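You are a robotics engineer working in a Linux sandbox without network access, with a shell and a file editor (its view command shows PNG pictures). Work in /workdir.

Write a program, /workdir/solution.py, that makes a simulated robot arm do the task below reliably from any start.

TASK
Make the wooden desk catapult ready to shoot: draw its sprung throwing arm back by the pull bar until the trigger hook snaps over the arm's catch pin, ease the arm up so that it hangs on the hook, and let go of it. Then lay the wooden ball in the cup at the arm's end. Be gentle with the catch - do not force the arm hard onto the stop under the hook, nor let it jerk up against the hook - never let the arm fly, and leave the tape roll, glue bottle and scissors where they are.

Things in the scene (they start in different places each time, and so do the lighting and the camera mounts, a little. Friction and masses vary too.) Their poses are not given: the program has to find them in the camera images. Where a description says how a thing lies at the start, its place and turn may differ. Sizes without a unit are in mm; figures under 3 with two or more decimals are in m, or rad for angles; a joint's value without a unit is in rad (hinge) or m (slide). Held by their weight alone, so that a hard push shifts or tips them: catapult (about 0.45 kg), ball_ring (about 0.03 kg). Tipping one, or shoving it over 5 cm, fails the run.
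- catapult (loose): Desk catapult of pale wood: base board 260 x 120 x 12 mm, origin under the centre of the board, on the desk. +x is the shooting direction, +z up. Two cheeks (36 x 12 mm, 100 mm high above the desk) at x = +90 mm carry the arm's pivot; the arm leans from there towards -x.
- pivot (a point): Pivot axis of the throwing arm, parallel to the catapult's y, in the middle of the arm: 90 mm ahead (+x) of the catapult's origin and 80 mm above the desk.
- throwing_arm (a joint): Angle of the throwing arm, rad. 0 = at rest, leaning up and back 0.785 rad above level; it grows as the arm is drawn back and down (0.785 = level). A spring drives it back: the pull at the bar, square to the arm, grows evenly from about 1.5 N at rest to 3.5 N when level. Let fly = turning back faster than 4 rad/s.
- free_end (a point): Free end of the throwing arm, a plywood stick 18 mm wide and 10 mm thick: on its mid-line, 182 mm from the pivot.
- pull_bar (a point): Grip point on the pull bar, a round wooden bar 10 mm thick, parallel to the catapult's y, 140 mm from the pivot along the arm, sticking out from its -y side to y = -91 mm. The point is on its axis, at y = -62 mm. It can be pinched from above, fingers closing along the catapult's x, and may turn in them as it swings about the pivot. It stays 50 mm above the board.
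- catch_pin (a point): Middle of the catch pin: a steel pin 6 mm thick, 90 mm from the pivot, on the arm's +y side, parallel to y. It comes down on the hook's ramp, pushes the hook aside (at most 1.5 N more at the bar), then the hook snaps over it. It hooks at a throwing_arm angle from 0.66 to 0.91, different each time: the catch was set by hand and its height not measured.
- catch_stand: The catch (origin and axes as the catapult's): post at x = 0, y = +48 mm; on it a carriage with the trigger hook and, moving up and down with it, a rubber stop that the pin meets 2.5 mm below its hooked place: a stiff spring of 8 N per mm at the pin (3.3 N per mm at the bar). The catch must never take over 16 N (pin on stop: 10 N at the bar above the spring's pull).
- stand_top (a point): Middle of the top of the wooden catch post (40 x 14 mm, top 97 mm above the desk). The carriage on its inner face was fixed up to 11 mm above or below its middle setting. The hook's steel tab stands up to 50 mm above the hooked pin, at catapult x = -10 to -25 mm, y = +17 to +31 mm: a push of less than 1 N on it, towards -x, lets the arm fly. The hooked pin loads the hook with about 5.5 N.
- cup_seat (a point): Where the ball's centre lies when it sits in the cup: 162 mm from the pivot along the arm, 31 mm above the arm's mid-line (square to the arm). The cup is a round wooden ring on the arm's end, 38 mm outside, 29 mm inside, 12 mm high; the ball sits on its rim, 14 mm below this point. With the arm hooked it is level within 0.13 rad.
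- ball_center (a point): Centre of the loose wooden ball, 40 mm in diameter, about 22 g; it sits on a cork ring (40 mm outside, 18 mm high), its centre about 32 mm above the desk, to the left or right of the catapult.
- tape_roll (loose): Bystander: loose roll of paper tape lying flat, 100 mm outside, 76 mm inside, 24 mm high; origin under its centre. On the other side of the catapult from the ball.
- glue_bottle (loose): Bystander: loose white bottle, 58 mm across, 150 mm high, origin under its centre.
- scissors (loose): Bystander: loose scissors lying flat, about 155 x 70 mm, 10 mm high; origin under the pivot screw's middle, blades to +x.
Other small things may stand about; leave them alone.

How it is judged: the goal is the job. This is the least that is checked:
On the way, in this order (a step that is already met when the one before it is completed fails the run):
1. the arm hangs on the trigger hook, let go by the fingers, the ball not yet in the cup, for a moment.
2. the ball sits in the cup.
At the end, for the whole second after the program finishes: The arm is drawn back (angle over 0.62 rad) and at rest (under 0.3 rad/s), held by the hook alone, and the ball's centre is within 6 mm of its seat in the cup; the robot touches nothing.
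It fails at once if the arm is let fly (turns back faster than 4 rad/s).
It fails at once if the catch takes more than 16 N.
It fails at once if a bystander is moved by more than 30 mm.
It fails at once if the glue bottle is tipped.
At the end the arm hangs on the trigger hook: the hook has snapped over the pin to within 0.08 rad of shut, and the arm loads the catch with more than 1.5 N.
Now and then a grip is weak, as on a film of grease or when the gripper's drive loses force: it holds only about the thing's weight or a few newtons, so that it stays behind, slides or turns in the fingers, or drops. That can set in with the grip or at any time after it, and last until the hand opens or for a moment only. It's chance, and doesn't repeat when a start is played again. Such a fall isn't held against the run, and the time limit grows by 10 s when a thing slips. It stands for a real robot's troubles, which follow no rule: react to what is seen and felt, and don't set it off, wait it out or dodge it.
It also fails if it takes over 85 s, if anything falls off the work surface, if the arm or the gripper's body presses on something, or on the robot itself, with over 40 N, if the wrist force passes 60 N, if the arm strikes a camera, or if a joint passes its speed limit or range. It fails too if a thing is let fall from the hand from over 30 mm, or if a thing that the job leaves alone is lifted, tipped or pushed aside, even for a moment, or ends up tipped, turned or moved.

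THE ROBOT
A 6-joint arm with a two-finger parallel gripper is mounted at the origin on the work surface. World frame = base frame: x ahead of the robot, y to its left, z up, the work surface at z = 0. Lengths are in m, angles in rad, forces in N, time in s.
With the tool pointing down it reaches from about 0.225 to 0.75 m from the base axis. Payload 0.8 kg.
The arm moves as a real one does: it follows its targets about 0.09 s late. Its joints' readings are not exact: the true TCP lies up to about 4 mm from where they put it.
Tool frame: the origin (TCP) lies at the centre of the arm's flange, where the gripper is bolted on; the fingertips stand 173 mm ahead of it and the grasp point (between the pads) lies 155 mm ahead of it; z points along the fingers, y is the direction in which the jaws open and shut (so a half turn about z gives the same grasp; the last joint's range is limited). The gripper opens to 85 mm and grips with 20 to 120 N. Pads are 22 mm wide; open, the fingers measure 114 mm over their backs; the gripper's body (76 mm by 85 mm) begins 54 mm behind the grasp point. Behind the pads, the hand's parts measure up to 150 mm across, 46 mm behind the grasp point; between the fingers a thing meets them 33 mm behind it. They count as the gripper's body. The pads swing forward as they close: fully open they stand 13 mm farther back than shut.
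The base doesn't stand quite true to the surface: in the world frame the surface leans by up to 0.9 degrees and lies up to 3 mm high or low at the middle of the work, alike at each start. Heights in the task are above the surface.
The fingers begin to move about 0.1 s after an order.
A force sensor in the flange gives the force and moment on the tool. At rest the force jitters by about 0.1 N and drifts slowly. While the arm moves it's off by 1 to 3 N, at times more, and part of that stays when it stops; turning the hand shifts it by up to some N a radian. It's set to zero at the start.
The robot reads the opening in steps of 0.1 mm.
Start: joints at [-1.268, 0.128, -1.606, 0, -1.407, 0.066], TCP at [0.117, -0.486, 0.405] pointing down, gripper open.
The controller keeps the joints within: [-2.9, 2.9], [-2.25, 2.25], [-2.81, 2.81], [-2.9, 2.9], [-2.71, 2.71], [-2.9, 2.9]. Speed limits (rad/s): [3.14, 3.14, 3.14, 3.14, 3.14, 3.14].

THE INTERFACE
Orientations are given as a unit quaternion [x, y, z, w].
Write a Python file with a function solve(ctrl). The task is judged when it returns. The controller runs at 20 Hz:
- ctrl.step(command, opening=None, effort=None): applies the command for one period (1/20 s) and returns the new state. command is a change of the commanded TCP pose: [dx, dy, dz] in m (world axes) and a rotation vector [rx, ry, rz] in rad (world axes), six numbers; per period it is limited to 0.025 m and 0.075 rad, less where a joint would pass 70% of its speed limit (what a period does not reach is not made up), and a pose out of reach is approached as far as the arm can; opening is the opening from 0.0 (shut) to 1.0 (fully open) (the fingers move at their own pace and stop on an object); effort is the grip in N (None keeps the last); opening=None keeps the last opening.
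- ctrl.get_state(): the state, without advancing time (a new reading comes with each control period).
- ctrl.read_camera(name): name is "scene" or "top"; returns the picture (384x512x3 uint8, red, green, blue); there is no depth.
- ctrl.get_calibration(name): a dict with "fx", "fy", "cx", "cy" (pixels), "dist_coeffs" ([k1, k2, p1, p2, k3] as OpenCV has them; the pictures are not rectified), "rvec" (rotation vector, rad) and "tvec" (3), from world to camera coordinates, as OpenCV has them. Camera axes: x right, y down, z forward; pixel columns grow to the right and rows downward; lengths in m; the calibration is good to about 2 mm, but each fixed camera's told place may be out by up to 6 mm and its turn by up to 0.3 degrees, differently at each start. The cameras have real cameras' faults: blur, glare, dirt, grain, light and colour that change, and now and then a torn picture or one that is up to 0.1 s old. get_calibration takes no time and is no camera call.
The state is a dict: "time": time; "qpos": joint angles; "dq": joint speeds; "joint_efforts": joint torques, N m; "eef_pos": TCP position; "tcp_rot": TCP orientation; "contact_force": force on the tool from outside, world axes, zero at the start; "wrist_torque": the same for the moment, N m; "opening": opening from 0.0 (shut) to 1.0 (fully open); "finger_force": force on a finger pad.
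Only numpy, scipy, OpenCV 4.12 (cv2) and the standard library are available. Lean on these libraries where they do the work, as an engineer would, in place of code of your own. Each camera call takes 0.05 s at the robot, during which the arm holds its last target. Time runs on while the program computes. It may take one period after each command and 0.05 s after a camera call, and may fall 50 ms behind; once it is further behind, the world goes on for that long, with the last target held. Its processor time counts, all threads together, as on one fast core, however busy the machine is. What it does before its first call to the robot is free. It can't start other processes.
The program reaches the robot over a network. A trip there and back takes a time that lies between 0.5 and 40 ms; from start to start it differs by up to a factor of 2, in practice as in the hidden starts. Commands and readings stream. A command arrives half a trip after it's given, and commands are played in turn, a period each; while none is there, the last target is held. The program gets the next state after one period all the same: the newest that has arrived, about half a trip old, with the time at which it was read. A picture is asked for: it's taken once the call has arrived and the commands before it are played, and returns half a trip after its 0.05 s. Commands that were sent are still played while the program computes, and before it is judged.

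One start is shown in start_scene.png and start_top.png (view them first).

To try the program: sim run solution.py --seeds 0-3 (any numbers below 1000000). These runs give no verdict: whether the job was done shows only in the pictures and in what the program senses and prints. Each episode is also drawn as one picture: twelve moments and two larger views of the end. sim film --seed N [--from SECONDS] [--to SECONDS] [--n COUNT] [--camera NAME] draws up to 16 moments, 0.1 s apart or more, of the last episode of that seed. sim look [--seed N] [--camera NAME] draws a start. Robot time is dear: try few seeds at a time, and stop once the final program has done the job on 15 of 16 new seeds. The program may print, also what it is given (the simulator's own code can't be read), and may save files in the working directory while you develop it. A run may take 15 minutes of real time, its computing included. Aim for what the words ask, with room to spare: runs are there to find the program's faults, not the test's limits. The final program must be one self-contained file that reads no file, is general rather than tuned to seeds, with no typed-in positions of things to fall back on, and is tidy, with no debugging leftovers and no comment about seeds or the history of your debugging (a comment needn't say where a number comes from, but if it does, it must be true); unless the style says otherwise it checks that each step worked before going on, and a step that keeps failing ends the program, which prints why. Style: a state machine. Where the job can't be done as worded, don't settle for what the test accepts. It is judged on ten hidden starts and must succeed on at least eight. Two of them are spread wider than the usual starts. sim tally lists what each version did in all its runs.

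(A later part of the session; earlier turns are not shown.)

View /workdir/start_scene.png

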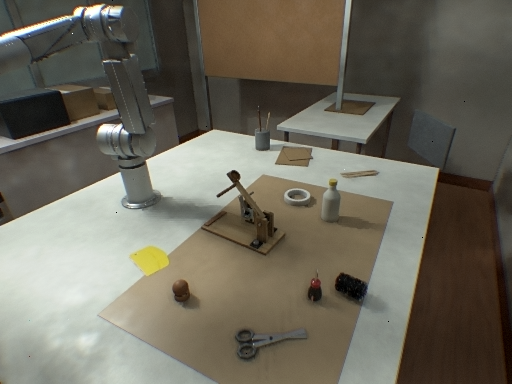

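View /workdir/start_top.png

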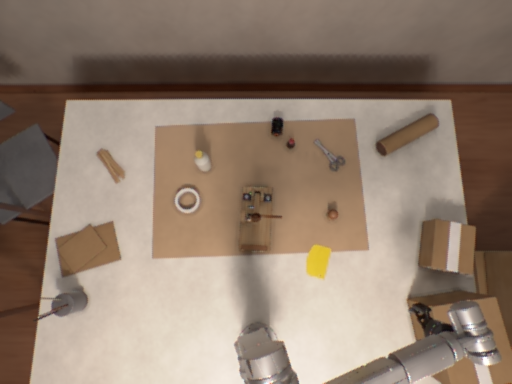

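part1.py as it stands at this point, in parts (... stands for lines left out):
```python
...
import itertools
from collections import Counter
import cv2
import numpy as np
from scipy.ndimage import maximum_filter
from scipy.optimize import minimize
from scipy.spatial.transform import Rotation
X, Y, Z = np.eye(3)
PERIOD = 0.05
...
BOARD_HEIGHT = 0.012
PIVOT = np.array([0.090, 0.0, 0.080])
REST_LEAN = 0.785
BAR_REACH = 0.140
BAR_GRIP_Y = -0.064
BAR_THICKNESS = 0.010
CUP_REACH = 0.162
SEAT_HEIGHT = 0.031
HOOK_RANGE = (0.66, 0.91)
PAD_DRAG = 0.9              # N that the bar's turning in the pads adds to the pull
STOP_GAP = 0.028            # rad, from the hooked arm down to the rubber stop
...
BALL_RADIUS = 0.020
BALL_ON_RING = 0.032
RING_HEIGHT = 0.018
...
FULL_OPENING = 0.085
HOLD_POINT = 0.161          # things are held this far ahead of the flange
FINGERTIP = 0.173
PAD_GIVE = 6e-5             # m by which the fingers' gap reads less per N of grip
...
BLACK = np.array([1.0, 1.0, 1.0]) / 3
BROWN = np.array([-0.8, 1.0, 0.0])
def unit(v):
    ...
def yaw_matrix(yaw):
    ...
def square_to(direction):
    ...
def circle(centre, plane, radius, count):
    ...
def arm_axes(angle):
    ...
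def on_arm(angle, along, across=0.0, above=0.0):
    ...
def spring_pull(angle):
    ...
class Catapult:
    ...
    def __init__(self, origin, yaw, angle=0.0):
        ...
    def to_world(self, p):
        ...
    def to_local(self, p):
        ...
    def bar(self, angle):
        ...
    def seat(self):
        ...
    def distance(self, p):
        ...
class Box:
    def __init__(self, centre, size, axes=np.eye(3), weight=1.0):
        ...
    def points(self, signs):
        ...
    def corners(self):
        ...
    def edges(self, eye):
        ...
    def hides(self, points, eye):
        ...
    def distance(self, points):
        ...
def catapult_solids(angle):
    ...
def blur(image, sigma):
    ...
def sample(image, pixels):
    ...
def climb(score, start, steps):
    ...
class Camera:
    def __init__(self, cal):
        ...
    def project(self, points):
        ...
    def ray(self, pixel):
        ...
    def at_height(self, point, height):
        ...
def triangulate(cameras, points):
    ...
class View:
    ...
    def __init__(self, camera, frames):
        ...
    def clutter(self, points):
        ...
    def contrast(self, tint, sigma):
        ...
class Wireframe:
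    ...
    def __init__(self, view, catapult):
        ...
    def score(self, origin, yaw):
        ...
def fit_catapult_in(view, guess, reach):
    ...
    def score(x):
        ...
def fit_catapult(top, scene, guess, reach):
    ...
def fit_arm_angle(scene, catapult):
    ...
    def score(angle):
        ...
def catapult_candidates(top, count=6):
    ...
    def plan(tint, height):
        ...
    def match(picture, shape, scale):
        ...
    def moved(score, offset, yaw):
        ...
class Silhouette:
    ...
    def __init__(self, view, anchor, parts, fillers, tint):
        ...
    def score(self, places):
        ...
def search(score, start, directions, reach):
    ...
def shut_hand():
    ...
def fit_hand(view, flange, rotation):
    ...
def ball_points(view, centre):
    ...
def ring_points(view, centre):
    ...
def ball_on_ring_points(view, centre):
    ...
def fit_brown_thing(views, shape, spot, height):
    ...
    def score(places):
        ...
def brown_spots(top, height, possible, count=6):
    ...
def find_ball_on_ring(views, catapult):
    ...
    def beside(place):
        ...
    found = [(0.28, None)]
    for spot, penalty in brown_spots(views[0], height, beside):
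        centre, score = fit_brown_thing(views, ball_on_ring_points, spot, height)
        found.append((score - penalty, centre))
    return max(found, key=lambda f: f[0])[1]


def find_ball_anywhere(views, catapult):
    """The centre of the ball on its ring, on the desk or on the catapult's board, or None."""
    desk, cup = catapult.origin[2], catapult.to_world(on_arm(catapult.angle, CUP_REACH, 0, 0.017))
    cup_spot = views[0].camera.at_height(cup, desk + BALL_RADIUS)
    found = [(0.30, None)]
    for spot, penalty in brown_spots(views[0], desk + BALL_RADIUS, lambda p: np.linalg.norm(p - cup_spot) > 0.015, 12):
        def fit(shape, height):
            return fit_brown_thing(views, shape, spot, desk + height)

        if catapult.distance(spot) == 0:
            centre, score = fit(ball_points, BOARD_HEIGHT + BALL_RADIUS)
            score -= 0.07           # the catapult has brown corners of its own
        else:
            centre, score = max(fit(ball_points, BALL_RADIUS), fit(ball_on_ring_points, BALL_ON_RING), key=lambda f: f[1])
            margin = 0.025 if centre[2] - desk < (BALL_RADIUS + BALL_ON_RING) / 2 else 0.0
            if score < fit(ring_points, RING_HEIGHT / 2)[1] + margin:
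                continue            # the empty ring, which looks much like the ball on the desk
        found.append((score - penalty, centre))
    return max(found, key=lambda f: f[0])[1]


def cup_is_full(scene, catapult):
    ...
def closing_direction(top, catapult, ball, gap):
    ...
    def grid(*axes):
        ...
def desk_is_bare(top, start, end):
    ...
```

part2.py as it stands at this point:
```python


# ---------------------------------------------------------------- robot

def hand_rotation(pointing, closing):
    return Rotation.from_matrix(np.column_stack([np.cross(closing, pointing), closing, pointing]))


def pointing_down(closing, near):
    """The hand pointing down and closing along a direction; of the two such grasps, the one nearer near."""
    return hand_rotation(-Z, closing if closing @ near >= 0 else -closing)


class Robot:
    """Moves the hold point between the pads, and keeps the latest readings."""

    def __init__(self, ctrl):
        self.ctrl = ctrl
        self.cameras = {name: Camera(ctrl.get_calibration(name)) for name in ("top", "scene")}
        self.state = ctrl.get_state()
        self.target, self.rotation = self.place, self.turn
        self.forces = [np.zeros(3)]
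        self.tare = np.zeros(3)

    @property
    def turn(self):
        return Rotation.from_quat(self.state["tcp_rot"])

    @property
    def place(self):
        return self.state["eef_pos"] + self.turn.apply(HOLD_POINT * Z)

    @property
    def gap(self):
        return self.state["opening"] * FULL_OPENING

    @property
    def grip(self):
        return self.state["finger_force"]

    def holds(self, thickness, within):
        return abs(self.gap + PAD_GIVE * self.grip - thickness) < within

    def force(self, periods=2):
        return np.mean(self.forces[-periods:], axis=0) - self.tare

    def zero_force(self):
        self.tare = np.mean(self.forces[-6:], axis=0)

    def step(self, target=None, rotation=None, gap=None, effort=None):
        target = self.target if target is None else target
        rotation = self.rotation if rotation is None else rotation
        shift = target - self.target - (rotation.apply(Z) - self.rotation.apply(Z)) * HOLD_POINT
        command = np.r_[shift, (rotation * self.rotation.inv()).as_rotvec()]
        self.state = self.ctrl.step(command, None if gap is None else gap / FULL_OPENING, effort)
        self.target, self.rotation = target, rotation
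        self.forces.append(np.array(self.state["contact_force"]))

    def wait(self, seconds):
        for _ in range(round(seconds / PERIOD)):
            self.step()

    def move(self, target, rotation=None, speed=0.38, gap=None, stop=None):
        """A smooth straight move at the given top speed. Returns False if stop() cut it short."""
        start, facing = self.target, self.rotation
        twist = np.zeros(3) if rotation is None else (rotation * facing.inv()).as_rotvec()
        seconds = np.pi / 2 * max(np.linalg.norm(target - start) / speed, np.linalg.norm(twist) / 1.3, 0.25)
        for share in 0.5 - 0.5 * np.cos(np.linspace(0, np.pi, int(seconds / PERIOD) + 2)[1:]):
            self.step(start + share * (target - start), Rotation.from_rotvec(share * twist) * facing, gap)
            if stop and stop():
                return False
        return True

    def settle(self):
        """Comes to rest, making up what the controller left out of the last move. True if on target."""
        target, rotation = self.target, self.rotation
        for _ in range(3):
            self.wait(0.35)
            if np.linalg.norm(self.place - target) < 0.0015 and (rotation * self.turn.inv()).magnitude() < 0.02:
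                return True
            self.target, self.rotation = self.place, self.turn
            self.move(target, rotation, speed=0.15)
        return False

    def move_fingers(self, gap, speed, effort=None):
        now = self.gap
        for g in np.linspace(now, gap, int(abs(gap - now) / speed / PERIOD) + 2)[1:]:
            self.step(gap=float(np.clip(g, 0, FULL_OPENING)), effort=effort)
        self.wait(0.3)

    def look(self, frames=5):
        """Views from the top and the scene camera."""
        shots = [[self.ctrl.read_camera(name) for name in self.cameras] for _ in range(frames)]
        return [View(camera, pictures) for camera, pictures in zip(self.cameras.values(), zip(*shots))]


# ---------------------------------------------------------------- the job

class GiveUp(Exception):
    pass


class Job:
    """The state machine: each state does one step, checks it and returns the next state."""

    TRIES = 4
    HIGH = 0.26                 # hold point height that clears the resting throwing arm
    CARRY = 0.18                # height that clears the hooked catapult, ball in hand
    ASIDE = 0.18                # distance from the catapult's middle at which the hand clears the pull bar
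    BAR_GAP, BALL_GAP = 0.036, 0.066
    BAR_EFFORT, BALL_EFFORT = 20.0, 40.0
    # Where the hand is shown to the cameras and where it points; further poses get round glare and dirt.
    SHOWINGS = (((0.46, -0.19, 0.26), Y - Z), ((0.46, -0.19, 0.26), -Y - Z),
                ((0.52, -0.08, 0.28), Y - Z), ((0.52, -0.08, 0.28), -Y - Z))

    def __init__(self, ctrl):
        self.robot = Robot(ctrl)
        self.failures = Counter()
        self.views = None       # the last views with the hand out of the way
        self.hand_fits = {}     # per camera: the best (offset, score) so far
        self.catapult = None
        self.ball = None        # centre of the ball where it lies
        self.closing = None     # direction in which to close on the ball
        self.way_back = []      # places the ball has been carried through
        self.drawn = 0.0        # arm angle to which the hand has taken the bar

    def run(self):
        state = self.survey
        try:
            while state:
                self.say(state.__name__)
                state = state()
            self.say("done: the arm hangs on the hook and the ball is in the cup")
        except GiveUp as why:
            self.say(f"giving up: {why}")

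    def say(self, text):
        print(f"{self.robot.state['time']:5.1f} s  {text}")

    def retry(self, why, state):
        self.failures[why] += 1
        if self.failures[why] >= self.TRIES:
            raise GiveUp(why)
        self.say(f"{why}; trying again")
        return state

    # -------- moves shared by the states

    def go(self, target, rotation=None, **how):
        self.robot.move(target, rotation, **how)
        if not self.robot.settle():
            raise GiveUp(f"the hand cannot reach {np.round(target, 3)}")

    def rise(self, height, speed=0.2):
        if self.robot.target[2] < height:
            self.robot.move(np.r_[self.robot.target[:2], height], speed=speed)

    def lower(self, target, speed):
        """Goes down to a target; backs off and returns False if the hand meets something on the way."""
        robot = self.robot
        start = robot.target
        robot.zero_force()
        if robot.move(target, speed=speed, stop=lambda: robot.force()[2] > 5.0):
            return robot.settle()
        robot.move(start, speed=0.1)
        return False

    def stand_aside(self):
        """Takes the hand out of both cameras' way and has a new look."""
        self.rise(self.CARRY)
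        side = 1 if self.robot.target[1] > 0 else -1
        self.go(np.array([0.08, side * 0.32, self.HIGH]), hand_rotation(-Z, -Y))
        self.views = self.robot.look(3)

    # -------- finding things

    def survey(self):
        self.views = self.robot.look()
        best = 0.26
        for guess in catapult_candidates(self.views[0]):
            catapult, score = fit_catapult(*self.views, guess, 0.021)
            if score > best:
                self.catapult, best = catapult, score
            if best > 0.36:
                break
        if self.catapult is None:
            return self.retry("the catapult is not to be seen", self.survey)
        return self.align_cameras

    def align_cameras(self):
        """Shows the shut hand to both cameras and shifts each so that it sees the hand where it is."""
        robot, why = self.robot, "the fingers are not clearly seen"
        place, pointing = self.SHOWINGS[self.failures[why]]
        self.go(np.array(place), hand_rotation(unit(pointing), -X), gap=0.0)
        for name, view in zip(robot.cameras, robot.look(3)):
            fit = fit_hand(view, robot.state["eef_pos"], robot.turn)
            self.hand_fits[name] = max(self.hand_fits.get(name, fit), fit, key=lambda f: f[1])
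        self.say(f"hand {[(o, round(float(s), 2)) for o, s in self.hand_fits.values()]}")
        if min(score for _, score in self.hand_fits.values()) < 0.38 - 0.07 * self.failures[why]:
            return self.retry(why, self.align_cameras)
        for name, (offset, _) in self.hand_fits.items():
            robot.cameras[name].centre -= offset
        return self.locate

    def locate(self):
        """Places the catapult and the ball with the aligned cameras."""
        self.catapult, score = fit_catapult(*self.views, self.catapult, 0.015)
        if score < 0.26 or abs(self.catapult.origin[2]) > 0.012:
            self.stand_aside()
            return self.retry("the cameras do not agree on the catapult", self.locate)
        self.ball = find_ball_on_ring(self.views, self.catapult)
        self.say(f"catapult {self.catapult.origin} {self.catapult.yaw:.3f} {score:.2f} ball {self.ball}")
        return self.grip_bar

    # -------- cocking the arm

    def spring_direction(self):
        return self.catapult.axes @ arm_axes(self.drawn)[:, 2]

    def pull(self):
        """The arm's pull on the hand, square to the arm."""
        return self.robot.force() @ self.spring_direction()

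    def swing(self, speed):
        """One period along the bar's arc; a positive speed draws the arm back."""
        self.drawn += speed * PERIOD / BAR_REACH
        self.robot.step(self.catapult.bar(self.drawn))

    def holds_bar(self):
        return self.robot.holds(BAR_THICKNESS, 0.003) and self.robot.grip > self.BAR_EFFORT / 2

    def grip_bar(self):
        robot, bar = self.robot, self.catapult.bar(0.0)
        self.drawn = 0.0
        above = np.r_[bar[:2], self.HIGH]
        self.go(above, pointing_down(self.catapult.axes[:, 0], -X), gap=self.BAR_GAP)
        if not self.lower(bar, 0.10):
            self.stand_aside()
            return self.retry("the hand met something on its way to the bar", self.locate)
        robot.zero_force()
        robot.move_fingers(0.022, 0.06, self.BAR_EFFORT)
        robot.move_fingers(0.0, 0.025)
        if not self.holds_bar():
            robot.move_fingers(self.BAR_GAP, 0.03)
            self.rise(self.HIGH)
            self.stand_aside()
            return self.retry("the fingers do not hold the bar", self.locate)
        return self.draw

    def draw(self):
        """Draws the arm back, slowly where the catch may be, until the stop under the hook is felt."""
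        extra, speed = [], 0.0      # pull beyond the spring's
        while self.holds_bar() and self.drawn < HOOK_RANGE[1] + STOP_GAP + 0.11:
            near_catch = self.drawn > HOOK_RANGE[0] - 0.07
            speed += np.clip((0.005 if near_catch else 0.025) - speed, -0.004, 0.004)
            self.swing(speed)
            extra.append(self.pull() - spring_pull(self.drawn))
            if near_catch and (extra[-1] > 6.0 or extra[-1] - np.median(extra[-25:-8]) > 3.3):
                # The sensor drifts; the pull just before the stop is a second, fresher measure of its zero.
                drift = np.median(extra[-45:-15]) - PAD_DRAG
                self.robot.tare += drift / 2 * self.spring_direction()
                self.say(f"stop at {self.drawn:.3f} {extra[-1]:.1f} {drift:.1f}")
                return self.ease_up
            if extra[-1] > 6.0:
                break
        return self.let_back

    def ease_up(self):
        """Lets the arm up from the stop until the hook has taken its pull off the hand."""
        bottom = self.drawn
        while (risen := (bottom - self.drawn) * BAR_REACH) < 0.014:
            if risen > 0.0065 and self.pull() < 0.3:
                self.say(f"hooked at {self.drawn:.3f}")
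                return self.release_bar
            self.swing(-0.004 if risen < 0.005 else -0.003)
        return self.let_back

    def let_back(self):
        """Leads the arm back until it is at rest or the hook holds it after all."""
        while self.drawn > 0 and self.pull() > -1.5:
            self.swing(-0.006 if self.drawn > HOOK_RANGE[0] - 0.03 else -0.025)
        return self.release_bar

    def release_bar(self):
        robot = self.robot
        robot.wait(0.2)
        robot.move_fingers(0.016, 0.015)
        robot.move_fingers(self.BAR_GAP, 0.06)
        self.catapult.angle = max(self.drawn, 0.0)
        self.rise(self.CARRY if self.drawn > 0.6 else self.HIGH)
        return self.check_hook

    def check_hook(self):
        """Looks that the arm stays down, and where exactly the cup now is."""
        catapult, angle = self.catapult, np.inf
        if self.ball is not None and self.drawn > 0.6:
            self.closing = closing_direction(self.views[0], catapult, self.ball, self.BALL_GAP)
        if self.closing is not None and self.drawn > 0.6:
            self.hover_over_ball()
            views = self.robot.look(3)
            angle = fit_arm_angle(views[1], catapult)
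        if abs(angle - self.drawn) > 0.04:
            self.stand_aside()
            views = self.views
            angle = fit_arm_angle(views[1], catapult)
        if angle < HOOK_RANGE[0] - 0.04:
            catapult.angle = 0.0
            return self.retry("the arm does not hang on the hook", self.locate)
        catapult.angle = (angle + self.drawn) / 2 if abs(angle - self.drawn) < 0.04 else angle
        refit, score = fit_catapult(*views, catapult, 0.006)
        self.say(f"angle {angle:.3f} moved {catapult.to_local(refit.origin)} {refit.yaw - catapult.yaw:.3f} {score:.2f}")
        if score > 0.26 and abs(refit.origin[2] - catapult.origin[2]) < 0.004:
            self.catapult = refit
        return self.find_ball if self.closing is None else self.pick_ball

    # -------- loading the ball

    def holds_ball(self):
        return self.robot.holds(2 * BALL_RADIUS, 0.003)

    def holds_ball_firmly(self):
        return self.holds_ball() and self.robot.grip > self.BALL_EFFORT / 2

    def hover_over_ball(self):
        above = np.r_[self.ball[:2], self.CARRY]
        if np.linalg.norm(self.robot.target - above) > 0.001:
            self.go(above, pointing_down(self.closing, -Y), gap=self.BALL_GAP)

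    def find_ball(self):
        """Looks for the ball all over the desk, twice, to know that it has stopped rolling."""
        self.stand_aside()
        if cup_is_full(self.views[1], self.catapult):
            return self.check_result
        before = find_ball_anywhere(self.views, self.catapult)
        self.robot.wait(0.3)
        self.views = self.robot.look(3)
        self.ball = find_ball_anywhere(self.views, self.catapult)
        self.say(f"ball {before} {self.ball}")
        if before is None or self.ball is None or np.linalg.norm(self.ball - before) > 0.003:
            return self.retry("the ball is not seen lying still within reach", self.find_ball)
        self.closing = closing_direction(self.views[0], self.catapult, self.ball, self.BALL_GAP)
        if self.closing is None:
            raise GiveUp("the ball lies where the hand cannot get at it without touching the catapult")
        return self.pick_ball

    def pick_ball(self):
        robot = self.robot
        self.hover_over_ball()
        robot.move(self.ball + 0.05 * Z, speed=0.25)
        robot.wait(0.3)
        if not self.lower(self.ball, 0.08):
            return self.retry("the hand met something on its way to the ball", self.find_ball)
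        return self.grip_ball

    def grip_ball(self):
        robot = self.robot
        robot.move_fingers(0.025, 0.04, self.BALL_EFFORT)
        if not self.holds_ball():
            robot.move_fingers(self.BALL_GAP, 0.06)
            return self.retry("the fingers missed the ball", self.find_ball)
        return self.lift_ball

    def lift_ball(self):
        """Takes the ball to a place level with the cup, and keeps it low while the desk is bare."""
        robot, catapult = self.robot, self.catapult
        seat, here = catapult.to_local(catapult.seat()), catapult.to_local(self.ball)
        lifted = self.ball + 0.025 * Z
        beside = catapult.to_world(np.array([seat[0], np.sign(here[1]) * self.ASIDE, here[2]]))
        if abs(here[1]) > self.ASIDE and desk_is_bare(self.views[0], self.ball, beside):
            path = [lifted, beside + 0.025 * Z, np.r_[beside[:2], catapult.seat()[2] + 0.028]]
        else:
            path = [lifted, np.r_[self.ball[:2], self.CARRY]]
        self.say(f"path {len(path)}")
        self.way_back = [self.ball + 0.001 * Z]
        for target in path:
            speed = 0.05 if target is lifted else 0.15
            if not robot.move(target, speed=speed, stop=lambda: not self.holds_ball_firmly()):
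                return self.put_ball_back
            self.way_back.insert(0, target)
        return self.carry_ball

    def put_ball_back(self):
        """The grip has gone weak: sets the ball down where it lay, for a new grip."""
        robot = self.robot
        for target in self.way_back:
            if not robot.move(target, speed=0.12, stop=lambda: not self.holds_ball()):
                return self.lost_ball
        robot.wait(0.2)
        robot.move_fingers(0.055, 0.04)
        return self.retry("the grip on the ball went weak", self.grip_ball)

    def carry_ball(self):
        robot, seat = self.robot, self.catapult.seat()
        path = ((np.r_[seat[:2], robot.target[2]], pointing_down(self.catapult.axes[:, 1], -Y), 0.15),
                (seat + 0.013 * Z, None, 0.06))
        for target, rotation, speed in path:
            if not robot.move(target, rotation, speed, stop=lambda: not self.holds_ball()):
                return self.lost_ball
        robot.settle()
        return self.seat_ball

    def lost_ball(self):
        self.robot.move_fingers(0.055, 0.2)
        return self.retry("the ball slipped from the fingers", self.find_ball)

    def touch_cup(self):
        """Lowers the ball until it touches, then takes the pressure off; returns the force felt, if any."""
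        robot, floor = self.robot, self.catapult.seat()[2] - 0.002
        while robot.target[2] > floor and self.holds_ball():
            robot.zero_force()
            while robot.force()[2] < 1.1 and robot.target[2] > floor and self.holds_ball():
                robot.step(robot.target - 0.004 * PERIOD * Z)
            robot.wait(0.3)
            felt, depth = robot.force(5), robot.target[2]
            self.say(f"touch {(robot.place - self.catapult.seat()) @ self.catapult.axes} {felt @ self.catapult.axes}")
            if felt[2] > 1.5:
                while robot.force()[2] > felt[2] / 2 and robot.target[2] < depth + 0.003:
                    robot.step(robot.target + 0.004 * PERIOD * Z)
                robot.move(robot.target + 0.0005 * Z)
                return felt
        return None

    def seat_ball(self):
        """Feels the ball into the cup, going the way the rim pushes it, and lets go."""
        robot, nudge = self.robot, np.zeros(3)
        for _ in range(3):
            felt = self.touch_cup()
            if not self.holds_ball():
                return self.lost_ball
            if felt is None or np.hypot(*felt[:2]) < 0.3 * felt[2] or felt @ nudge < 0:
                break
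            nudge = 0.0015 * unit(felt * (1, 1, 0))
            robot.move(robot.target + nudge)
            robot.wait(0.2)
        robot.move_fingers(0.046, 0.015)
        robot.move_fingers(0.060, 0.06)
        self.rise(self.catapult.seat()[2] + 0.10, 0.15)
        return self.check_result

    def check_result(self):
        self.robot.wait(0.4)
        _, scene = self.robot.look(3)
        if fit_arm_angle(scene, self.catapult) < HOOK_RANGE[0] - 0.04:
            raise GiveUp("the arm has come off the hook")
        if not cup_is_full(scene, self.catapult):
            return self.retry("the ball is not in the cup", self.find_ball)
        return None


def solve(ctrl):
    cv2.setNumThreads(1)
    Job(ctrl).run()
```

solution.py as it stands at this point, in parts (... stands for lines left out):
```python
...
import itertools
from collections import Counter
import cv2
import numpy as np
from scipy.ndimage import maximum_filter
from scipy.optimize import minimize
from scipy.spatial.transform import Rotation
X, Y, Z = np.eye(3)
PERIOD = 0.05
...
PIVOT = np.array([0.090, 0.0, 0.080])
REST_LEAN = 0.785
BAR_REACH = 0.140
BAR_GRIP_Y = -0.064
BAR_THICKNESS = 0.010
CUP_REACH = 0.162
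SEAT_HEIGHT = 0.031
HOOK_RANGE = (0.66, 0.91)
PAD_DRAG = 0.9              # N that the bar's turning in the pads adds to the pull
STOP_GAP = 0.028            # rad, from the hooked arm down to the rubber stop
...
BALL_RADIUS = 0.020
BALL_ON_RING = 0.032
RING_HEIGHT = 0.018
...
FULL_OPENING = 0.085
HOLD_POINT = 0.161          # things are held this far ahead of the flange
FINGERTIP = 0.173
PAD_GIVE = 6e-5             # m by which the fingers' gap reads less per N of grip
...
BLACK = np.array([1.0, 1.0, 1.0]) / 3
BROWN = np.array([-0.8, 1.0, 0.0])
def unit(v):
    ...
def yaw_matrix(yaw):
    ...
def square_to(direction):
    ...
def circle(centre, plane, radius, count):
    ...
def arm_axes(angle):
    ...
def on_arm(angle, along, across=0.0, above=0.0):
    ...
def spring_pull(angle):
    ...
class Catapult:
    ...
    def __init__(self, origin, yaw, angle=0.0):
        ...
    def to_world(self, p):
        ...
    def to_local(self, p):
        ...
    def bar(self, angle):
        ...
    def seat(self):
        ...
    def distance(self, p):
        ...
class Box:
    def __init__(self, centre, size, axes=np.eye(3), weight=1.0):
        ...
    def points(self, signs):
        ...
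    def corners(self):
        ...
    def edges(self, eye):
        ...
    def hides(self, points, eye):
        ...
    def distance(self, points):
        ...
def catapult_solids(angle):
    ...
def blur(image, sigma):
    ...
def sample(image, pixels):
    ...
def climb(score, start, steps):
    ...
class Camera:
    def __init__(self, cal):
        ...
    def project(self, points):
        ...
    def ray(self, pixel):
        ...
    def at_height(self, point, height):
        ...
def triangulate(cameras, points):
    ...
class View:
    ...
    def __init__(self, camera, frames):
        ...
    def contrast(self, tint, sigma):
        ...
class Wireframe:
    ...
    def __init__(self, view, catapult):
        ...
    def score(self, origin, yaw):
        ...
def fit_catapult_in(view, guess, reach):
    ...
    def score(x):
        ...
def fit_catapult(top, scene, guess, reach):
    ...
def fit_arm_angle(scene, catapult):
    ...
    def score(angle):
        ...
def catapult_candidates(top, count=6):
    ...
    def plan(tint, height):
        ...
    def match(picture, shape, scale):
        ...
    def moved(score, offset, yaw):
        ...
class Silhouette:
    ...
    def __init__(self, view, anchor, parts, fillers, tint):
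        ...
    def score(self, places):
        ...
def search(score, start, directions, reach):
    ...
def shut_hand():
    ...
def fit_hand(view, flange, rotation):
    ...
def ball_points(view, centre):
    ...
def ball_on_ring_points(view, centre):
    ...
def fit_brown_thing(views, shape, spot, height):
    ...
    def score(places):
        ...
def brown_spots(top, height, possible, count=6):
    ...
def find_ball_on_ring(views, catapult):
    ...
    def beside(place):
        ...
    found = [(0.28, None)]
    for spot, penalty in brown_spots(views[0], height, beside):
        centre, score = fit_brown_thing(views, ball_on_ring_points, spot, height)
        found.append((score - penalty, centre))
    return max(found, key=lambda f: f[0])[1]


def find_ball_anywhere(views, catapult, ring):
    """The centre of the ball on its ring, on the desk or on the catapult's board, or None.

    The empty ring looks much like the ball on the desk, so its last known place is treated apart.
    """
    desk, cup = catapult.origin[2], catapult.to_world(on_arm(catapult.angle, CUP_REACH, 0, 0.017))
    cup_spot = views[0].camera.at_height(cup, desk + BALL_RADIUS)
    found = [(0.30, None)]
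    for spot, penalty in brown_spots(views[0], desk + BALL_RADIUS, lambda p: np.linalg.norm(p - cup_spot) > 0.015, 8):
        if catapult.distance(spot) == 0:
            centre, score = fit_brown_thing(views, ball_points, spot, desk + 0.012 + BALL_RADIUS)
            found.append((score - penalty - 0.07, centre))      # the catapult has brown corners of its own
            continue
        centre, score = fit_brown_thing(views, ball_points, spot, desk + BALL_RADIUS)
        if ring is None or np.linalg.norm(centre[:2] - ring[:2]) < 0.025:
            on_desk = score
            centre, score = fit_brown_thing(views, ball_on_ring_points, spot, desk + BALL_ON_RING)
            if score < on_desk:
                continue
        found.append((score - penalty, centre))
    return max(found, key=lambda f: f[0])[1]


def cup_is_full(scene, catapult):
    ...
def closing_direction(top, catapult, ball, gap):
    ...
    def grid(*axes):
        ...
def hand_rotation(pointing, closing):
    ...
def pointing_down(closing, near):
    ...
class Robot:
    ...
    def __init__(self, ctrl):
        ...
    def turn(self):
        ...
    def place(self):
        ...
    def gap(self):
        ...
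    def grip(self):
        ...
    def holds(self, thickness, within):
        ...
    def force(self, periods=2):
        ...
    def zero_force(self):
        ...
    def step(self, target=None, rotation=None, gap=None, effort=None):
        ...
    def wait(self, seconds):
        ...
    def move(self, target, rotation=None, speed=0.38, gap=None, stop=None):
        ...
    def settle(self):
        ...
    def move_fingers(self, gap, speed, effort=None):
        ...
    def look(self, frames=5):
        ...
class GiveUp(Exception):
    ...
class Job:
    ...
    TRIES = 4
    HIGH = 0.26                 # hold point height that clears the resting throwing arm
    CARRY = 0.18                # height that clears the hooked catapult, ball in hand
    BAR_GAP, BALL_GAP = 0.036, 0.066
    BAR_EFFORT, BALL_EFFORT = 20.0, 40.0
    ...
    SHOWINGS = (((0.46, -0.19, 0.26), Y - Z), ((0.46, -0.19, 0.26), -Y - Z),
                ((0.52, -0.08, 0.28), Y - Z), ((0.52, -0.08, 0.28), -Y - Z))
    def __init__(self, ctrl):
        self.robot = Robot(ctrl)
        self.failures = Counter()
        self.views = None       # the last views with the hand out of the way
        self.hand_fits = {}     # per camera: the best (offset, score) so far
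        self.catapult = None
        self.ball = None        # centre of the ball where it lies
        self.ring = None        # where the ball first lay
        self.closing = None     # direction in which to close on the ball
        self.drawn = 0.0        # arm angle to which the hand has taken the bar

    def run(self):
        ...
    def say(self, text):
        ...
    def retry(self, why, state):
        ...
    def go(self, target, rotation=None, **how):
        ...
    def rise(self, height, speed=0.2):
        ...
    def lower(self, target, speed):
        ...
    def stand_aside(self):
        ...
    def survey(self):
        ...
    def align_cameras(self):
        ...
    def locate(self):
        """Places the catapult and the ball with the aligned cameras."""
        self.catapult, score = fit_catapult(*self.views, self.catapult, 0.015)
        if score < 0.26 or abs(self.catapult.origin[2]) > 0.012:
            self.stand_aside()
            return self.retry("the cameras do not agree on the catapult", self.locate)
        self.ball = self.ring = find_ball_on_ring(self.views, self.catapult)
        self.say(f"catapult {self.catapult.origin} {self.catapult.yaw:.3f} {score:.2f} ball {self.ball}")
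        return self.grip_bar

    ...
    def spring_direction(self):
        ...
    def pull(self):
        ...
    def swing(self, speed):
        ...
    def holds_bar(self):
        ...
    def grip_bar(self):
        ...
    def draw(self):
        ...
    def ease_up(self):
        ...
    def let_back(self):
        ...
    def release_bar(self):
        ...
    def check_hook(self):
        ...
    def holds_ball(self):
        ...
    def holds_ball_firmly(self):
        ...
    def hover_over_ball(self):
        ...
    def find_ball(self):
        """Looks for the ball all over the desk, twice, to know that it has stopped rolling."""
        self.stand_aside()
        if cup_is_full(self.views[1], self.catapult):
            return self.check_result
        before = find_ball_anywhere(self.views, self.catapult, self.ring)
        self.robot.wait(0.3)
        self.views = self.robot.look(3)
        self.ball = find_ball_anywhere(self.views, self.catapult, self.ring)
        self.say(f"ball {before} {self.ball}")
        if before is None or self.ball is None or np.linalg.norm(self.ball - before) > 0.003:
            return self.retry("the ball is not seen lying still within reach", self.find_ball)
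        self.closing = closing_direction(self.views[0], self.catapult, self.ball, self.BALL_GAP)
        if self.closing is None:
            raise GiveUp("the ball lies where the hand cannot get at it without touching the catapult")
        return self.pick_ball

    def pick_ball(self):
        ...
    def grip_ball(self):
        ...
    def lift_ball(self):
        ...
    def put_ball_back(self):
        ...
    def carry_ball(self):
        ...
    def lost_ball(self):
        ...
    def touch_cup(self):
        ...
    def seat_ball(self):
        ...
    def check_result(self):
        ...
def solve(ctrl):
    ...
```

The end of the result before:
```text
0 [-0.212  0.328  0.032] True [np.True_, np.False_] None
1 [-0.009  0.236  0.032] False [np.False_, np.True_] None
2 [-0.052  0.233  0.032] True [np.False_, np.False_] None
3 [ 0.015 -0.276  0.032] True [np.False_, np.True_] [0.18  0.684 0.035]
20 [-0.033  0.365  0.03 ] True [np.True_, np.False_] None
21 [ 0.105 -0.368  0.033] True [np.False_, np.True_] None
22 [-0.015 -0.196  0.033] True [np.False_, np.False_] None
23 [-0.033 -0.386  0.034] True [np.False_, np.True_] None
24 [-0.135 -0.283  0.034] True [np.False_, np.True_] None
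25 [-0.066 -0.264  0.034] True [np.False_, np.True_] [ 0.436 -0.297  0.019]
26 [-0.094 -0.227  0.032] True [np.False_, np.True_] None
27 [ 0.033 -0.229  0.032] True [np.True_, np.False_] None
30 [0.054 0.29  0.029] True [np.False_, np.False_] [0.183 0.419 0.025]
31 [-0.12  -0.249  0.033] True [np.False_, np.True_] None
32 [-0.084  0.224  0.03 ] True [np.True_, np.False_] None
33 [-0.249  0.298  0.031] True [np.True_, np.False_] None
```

```bash
cd /workdir; python3 - <<'E'
def rep(a,b):
    global s
    assert a in s,a
    s=s.replace(a,b)
s=open('part1.py').read()
rep('''def find_ball_anywhere(views, catapult):
    """The centre of the ball on its ring, on the desk or on the catapult's board, or None."""''','''def find_ball_anywhere(views, catapult, ring):
    """The centre of the ball on its ring (last seen at ring), on the desk or on the board, or None."""''')
rep("found = [(0.30, None)]","found = [(0.33, None)]")
rep('''            margin = 0.025 if centre[2] - desk < (BALL_RADIUS + BALL_ON_RING) / 2 else 0.0
''','''            margin = 0.0
            if centre[2] - desk < (BALL_RADIUS + BALL_ON_RING) / 2:
                margin = 0.08 if ring is not None and np.linalg.norm((centre - ring)[:2]) < 0.025 else 0.02
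''')
open('part1.py','w').write(s)
s=open('part2.py').read()
rep("        self.closing = None ","        self.ring = None        # where the ball first lay\n        self.closing = None ")
rep("self.ball = find_ball_on_ring","self.ball = self.ring = find_ball_on_ring")
rep("find_ball_anywhere(self.views, self.catapult)","find_ball_anywhere(self.views, self.catapult, self.ring)")
open('part2.py','w').write(s)
E
bash goinj.sh 34-37 | grep -v printed | grep -vE 'survey|align|locate|grip_bar| draw|ease_up|release_bar|check_hook'
```

```text
seed 34: ran (72.19 s, 1.93 s of it while the program computed)
  peaks (forces smoothed over 0.04 s; joint_speed as a share of its limit): {'wrist_N': 34.12, 'joint_speed': 0.53}
      3.4 s  hand [(array([-0.0032, -0.0029,  0.0001]), 0.6), (array([-0.0021, -0.0009,  0.0017]), 0.6)]
      3.4 s  catapult [0.5209 0.0554 0.0015] 0.142 0.45 ball [ 0.5514 -0.3348  0.0351]
     19.4 s  stop at 0.866 3.9 -0.1
     21.7 s  hooked at 0.809
     26.4 s  angle 0.790 moved [-0.0008  0.0008  0.0006] 0.004 0.45
     26.4 s  pick_ball
     29.7 s  grip_ball
     31.0 s  lift_ball
     31.0 s  path 3
     31.1 s  put_ball_back
     32.4 s  the grip on the ball went weak; trying again
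     32.4 s  grip_ball
     33.5 s  lift_ball
     33.5 s  path 3
    INJECT -45 [ 0.5079 -0.2201  0.0604]
     35.8 s  put_ball_back
     35.8 s  lost_ball
     36.2 s  the ball slipped from the fingers; trying again
     36.2 s  find_ball
     40.4 s  ball [ 0.4771 -0.1433  0.0221] [ 0.4771 -0.1433  0.0221]
     40.4 s  pick_ball
     45.7 s  grip_ball
     47.1 s  lift_ball
     47.1 s  path 3
     49.2 s  put_ball_back
     52.1 s  the grip on the ball went weak; trying again
     52.1 s  grip_ball
     53.2 s  lift_ball
     53.2 s  path 3
     55.4 s  carry_ball
     58.1 s  seat_ball
     60.6 s  touch [0.0001 0.     0.0044] [-1.499   0.2271  2.6214]
     63.2 s  touch [-0.0014  0.0003  0.0035] [-1.0141  0.5655  2.7165]
     65.8 s  touch [-0.0027  0.001   0.0028] [-0.8874  0.2801  2.2999]
     69.7 s  check_result
     70.1 s  done: the arm hangs on the hook and the ball is in the cup
seed 35: ran (51.53 s, 3.29 s of it while the program computed)
  peaks (forces smoothed over 0.04 s; joint_speed as a share of its limit): {'wrist_N': 9.39, 'joint_speed': 0.32}
      3.5 s  hand [(array([-0.0009, -0.0003, -0.    ]), 0.61), (array([-0.002 , -0.0036, -0.0019]), 0.65)]
      3.5 s  catapult [ 0.5843 -0.046  -0.0007] 0.335 0.45 ball [0.5988 0.2929 0.0292]
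     22.6 s  stop at 0.969 4.1 -1.2
     25.1 s  hooked at 0.908
     29.8 s  angle 0.890 moved [0.0002 0.0014 0.0003] -0.004 0.40
     29.8 s  pick_ball
     32.9 s  grip_ball
     34.3 s  lift_ball
     34.3 s  path 3
    INJECT -45 [0.5257 0.1954 0.0545]
     36.6 s  put_ball_back
     36.7 s  lost_ball
     37.0 s  the ball slipped from the fingers; trying again
     37.0 s  find_ball
     41.2 s  ball None None
     41.2 s  the ball is not seen lying still within reach; trying again
     41.2 s  find_ball
     43.9 s  ball None None
     43.9 s  the ball is not seen lying still within reach; trying again
     43.9 s  find_ball
     46.6 s  ball None None
     46.6 s  the ball is not seen lying still within reach; trying again
     46.6 s  find_ball
     49.4 s  ball None None
     49.4 s  giving up: the ball is not seen lying still within reach
seed 36: ran (46.23 s, 3.16 s of it while the program computed)
  peaks (forces smoothed over 0.04 s; joint_speed as a share of its limit): {'wrist_N': 9.3, 'joint_speed': 0.36}
      3.4 s  hand [(array([-0.0023, -0.0025,  0.0002]), 0.6), (array([ 0.0007,  0.0005, -0.0004]), 0.7)]
      3.4 s  catapult [0.5432 0.0238 0.0009] -0.058 0.47 ball [0.4777 0.2392 0.0328]
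     18.3 s  stop at 0.821 4.7 -0.3
     20.7 s  hooked at 0.761
     25.4 s  angle 0.750 moved [-0.0023  0.0007  0.0006] -0.008 0.44
     25.4 s  pick_ball
     28.6 s  grip_ball
     30.0 s  lift_ball
     30.0 s  path 3
    INJECT -28 [0.4821 0.2082 0.0584]
     31.5 s  put_ball_back
     31.6 s  lost_ball
     31.9 s  the ball slipped from the fingers; trying again
     31.9 s  find_ball
     35.9 s  ball None None
     35.9 s  the ball is not seen lying still within reach; trying again
     35.9 s  find_ball
     38.6 s  ball None None
     38.6 s  the ball is not seen lying still within reach; trying again
     38.6 s  find_ball
     41.3 s  ball None None
     41.3 s  the ball is not seen lying still within reach; trying again
     41.3 s  find_ball
     43.9 s  ball None None
     43.9 s  giving up: the ball is not seen lying still within reach
seed 37: ran (49.69 s, 2.81 s of it while the program computed)
  peaks (forces smoothed over 0.04 s; joint_speed as a share of its limit): {'wrist_N': 9.9, 'joint_speed': 0.37}
      3.4 s  hand [(array([ 0.002 , -0.001 ,  0.0005]), 0.54), (array([ 0.0048,  0.0024, -0.0041]), 0.68)]
      3.4 s  catapult [ 0.5725  0.0557 -0.0008] 0.201 0.45 ball [0.4197 0.319  0.0326]
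     20.9 s  stop at 0.914 4.5 -0.2
     23.3 s  hooked at 0.852
     28.1 s  angle 0.835 moved [-0.0009  0.001   0.001 ] -0.006 0.45
     28.1 s  pick_ball
     31.3 s  grip_ball
     32.6 s  lift_ball
     32.6 s  path 3
     35.4 s  carry_ball
    INJECT 12 [0.4686 0.196  0.1296]
     36.1 s  lost_ball
     36.5 s  the ball slipped from the fingers; trying again
     36.5 s  find_ball
     40.0 s  ball None None
     40.0 s  the ball is not seen lying still within reach; trying again
     40.0 s  find_ball
     42.4 s  ball [0.4836 0.1175 0.0217] None
     42.4 s  the ball is not seen lying still within reach; trying again
     42.4 s  find_ball
     45.0 s  ball [0.484  0.1177 0.0218] None
     45.0 s  the ball is not seen lying still within reach; trying again
     45.0 s  find_ball
     47.5 s  ball [0.484  0.1179 0.0217] None
     47.5 s  giving up: the ball is not seen lying still within reach
4 run
```

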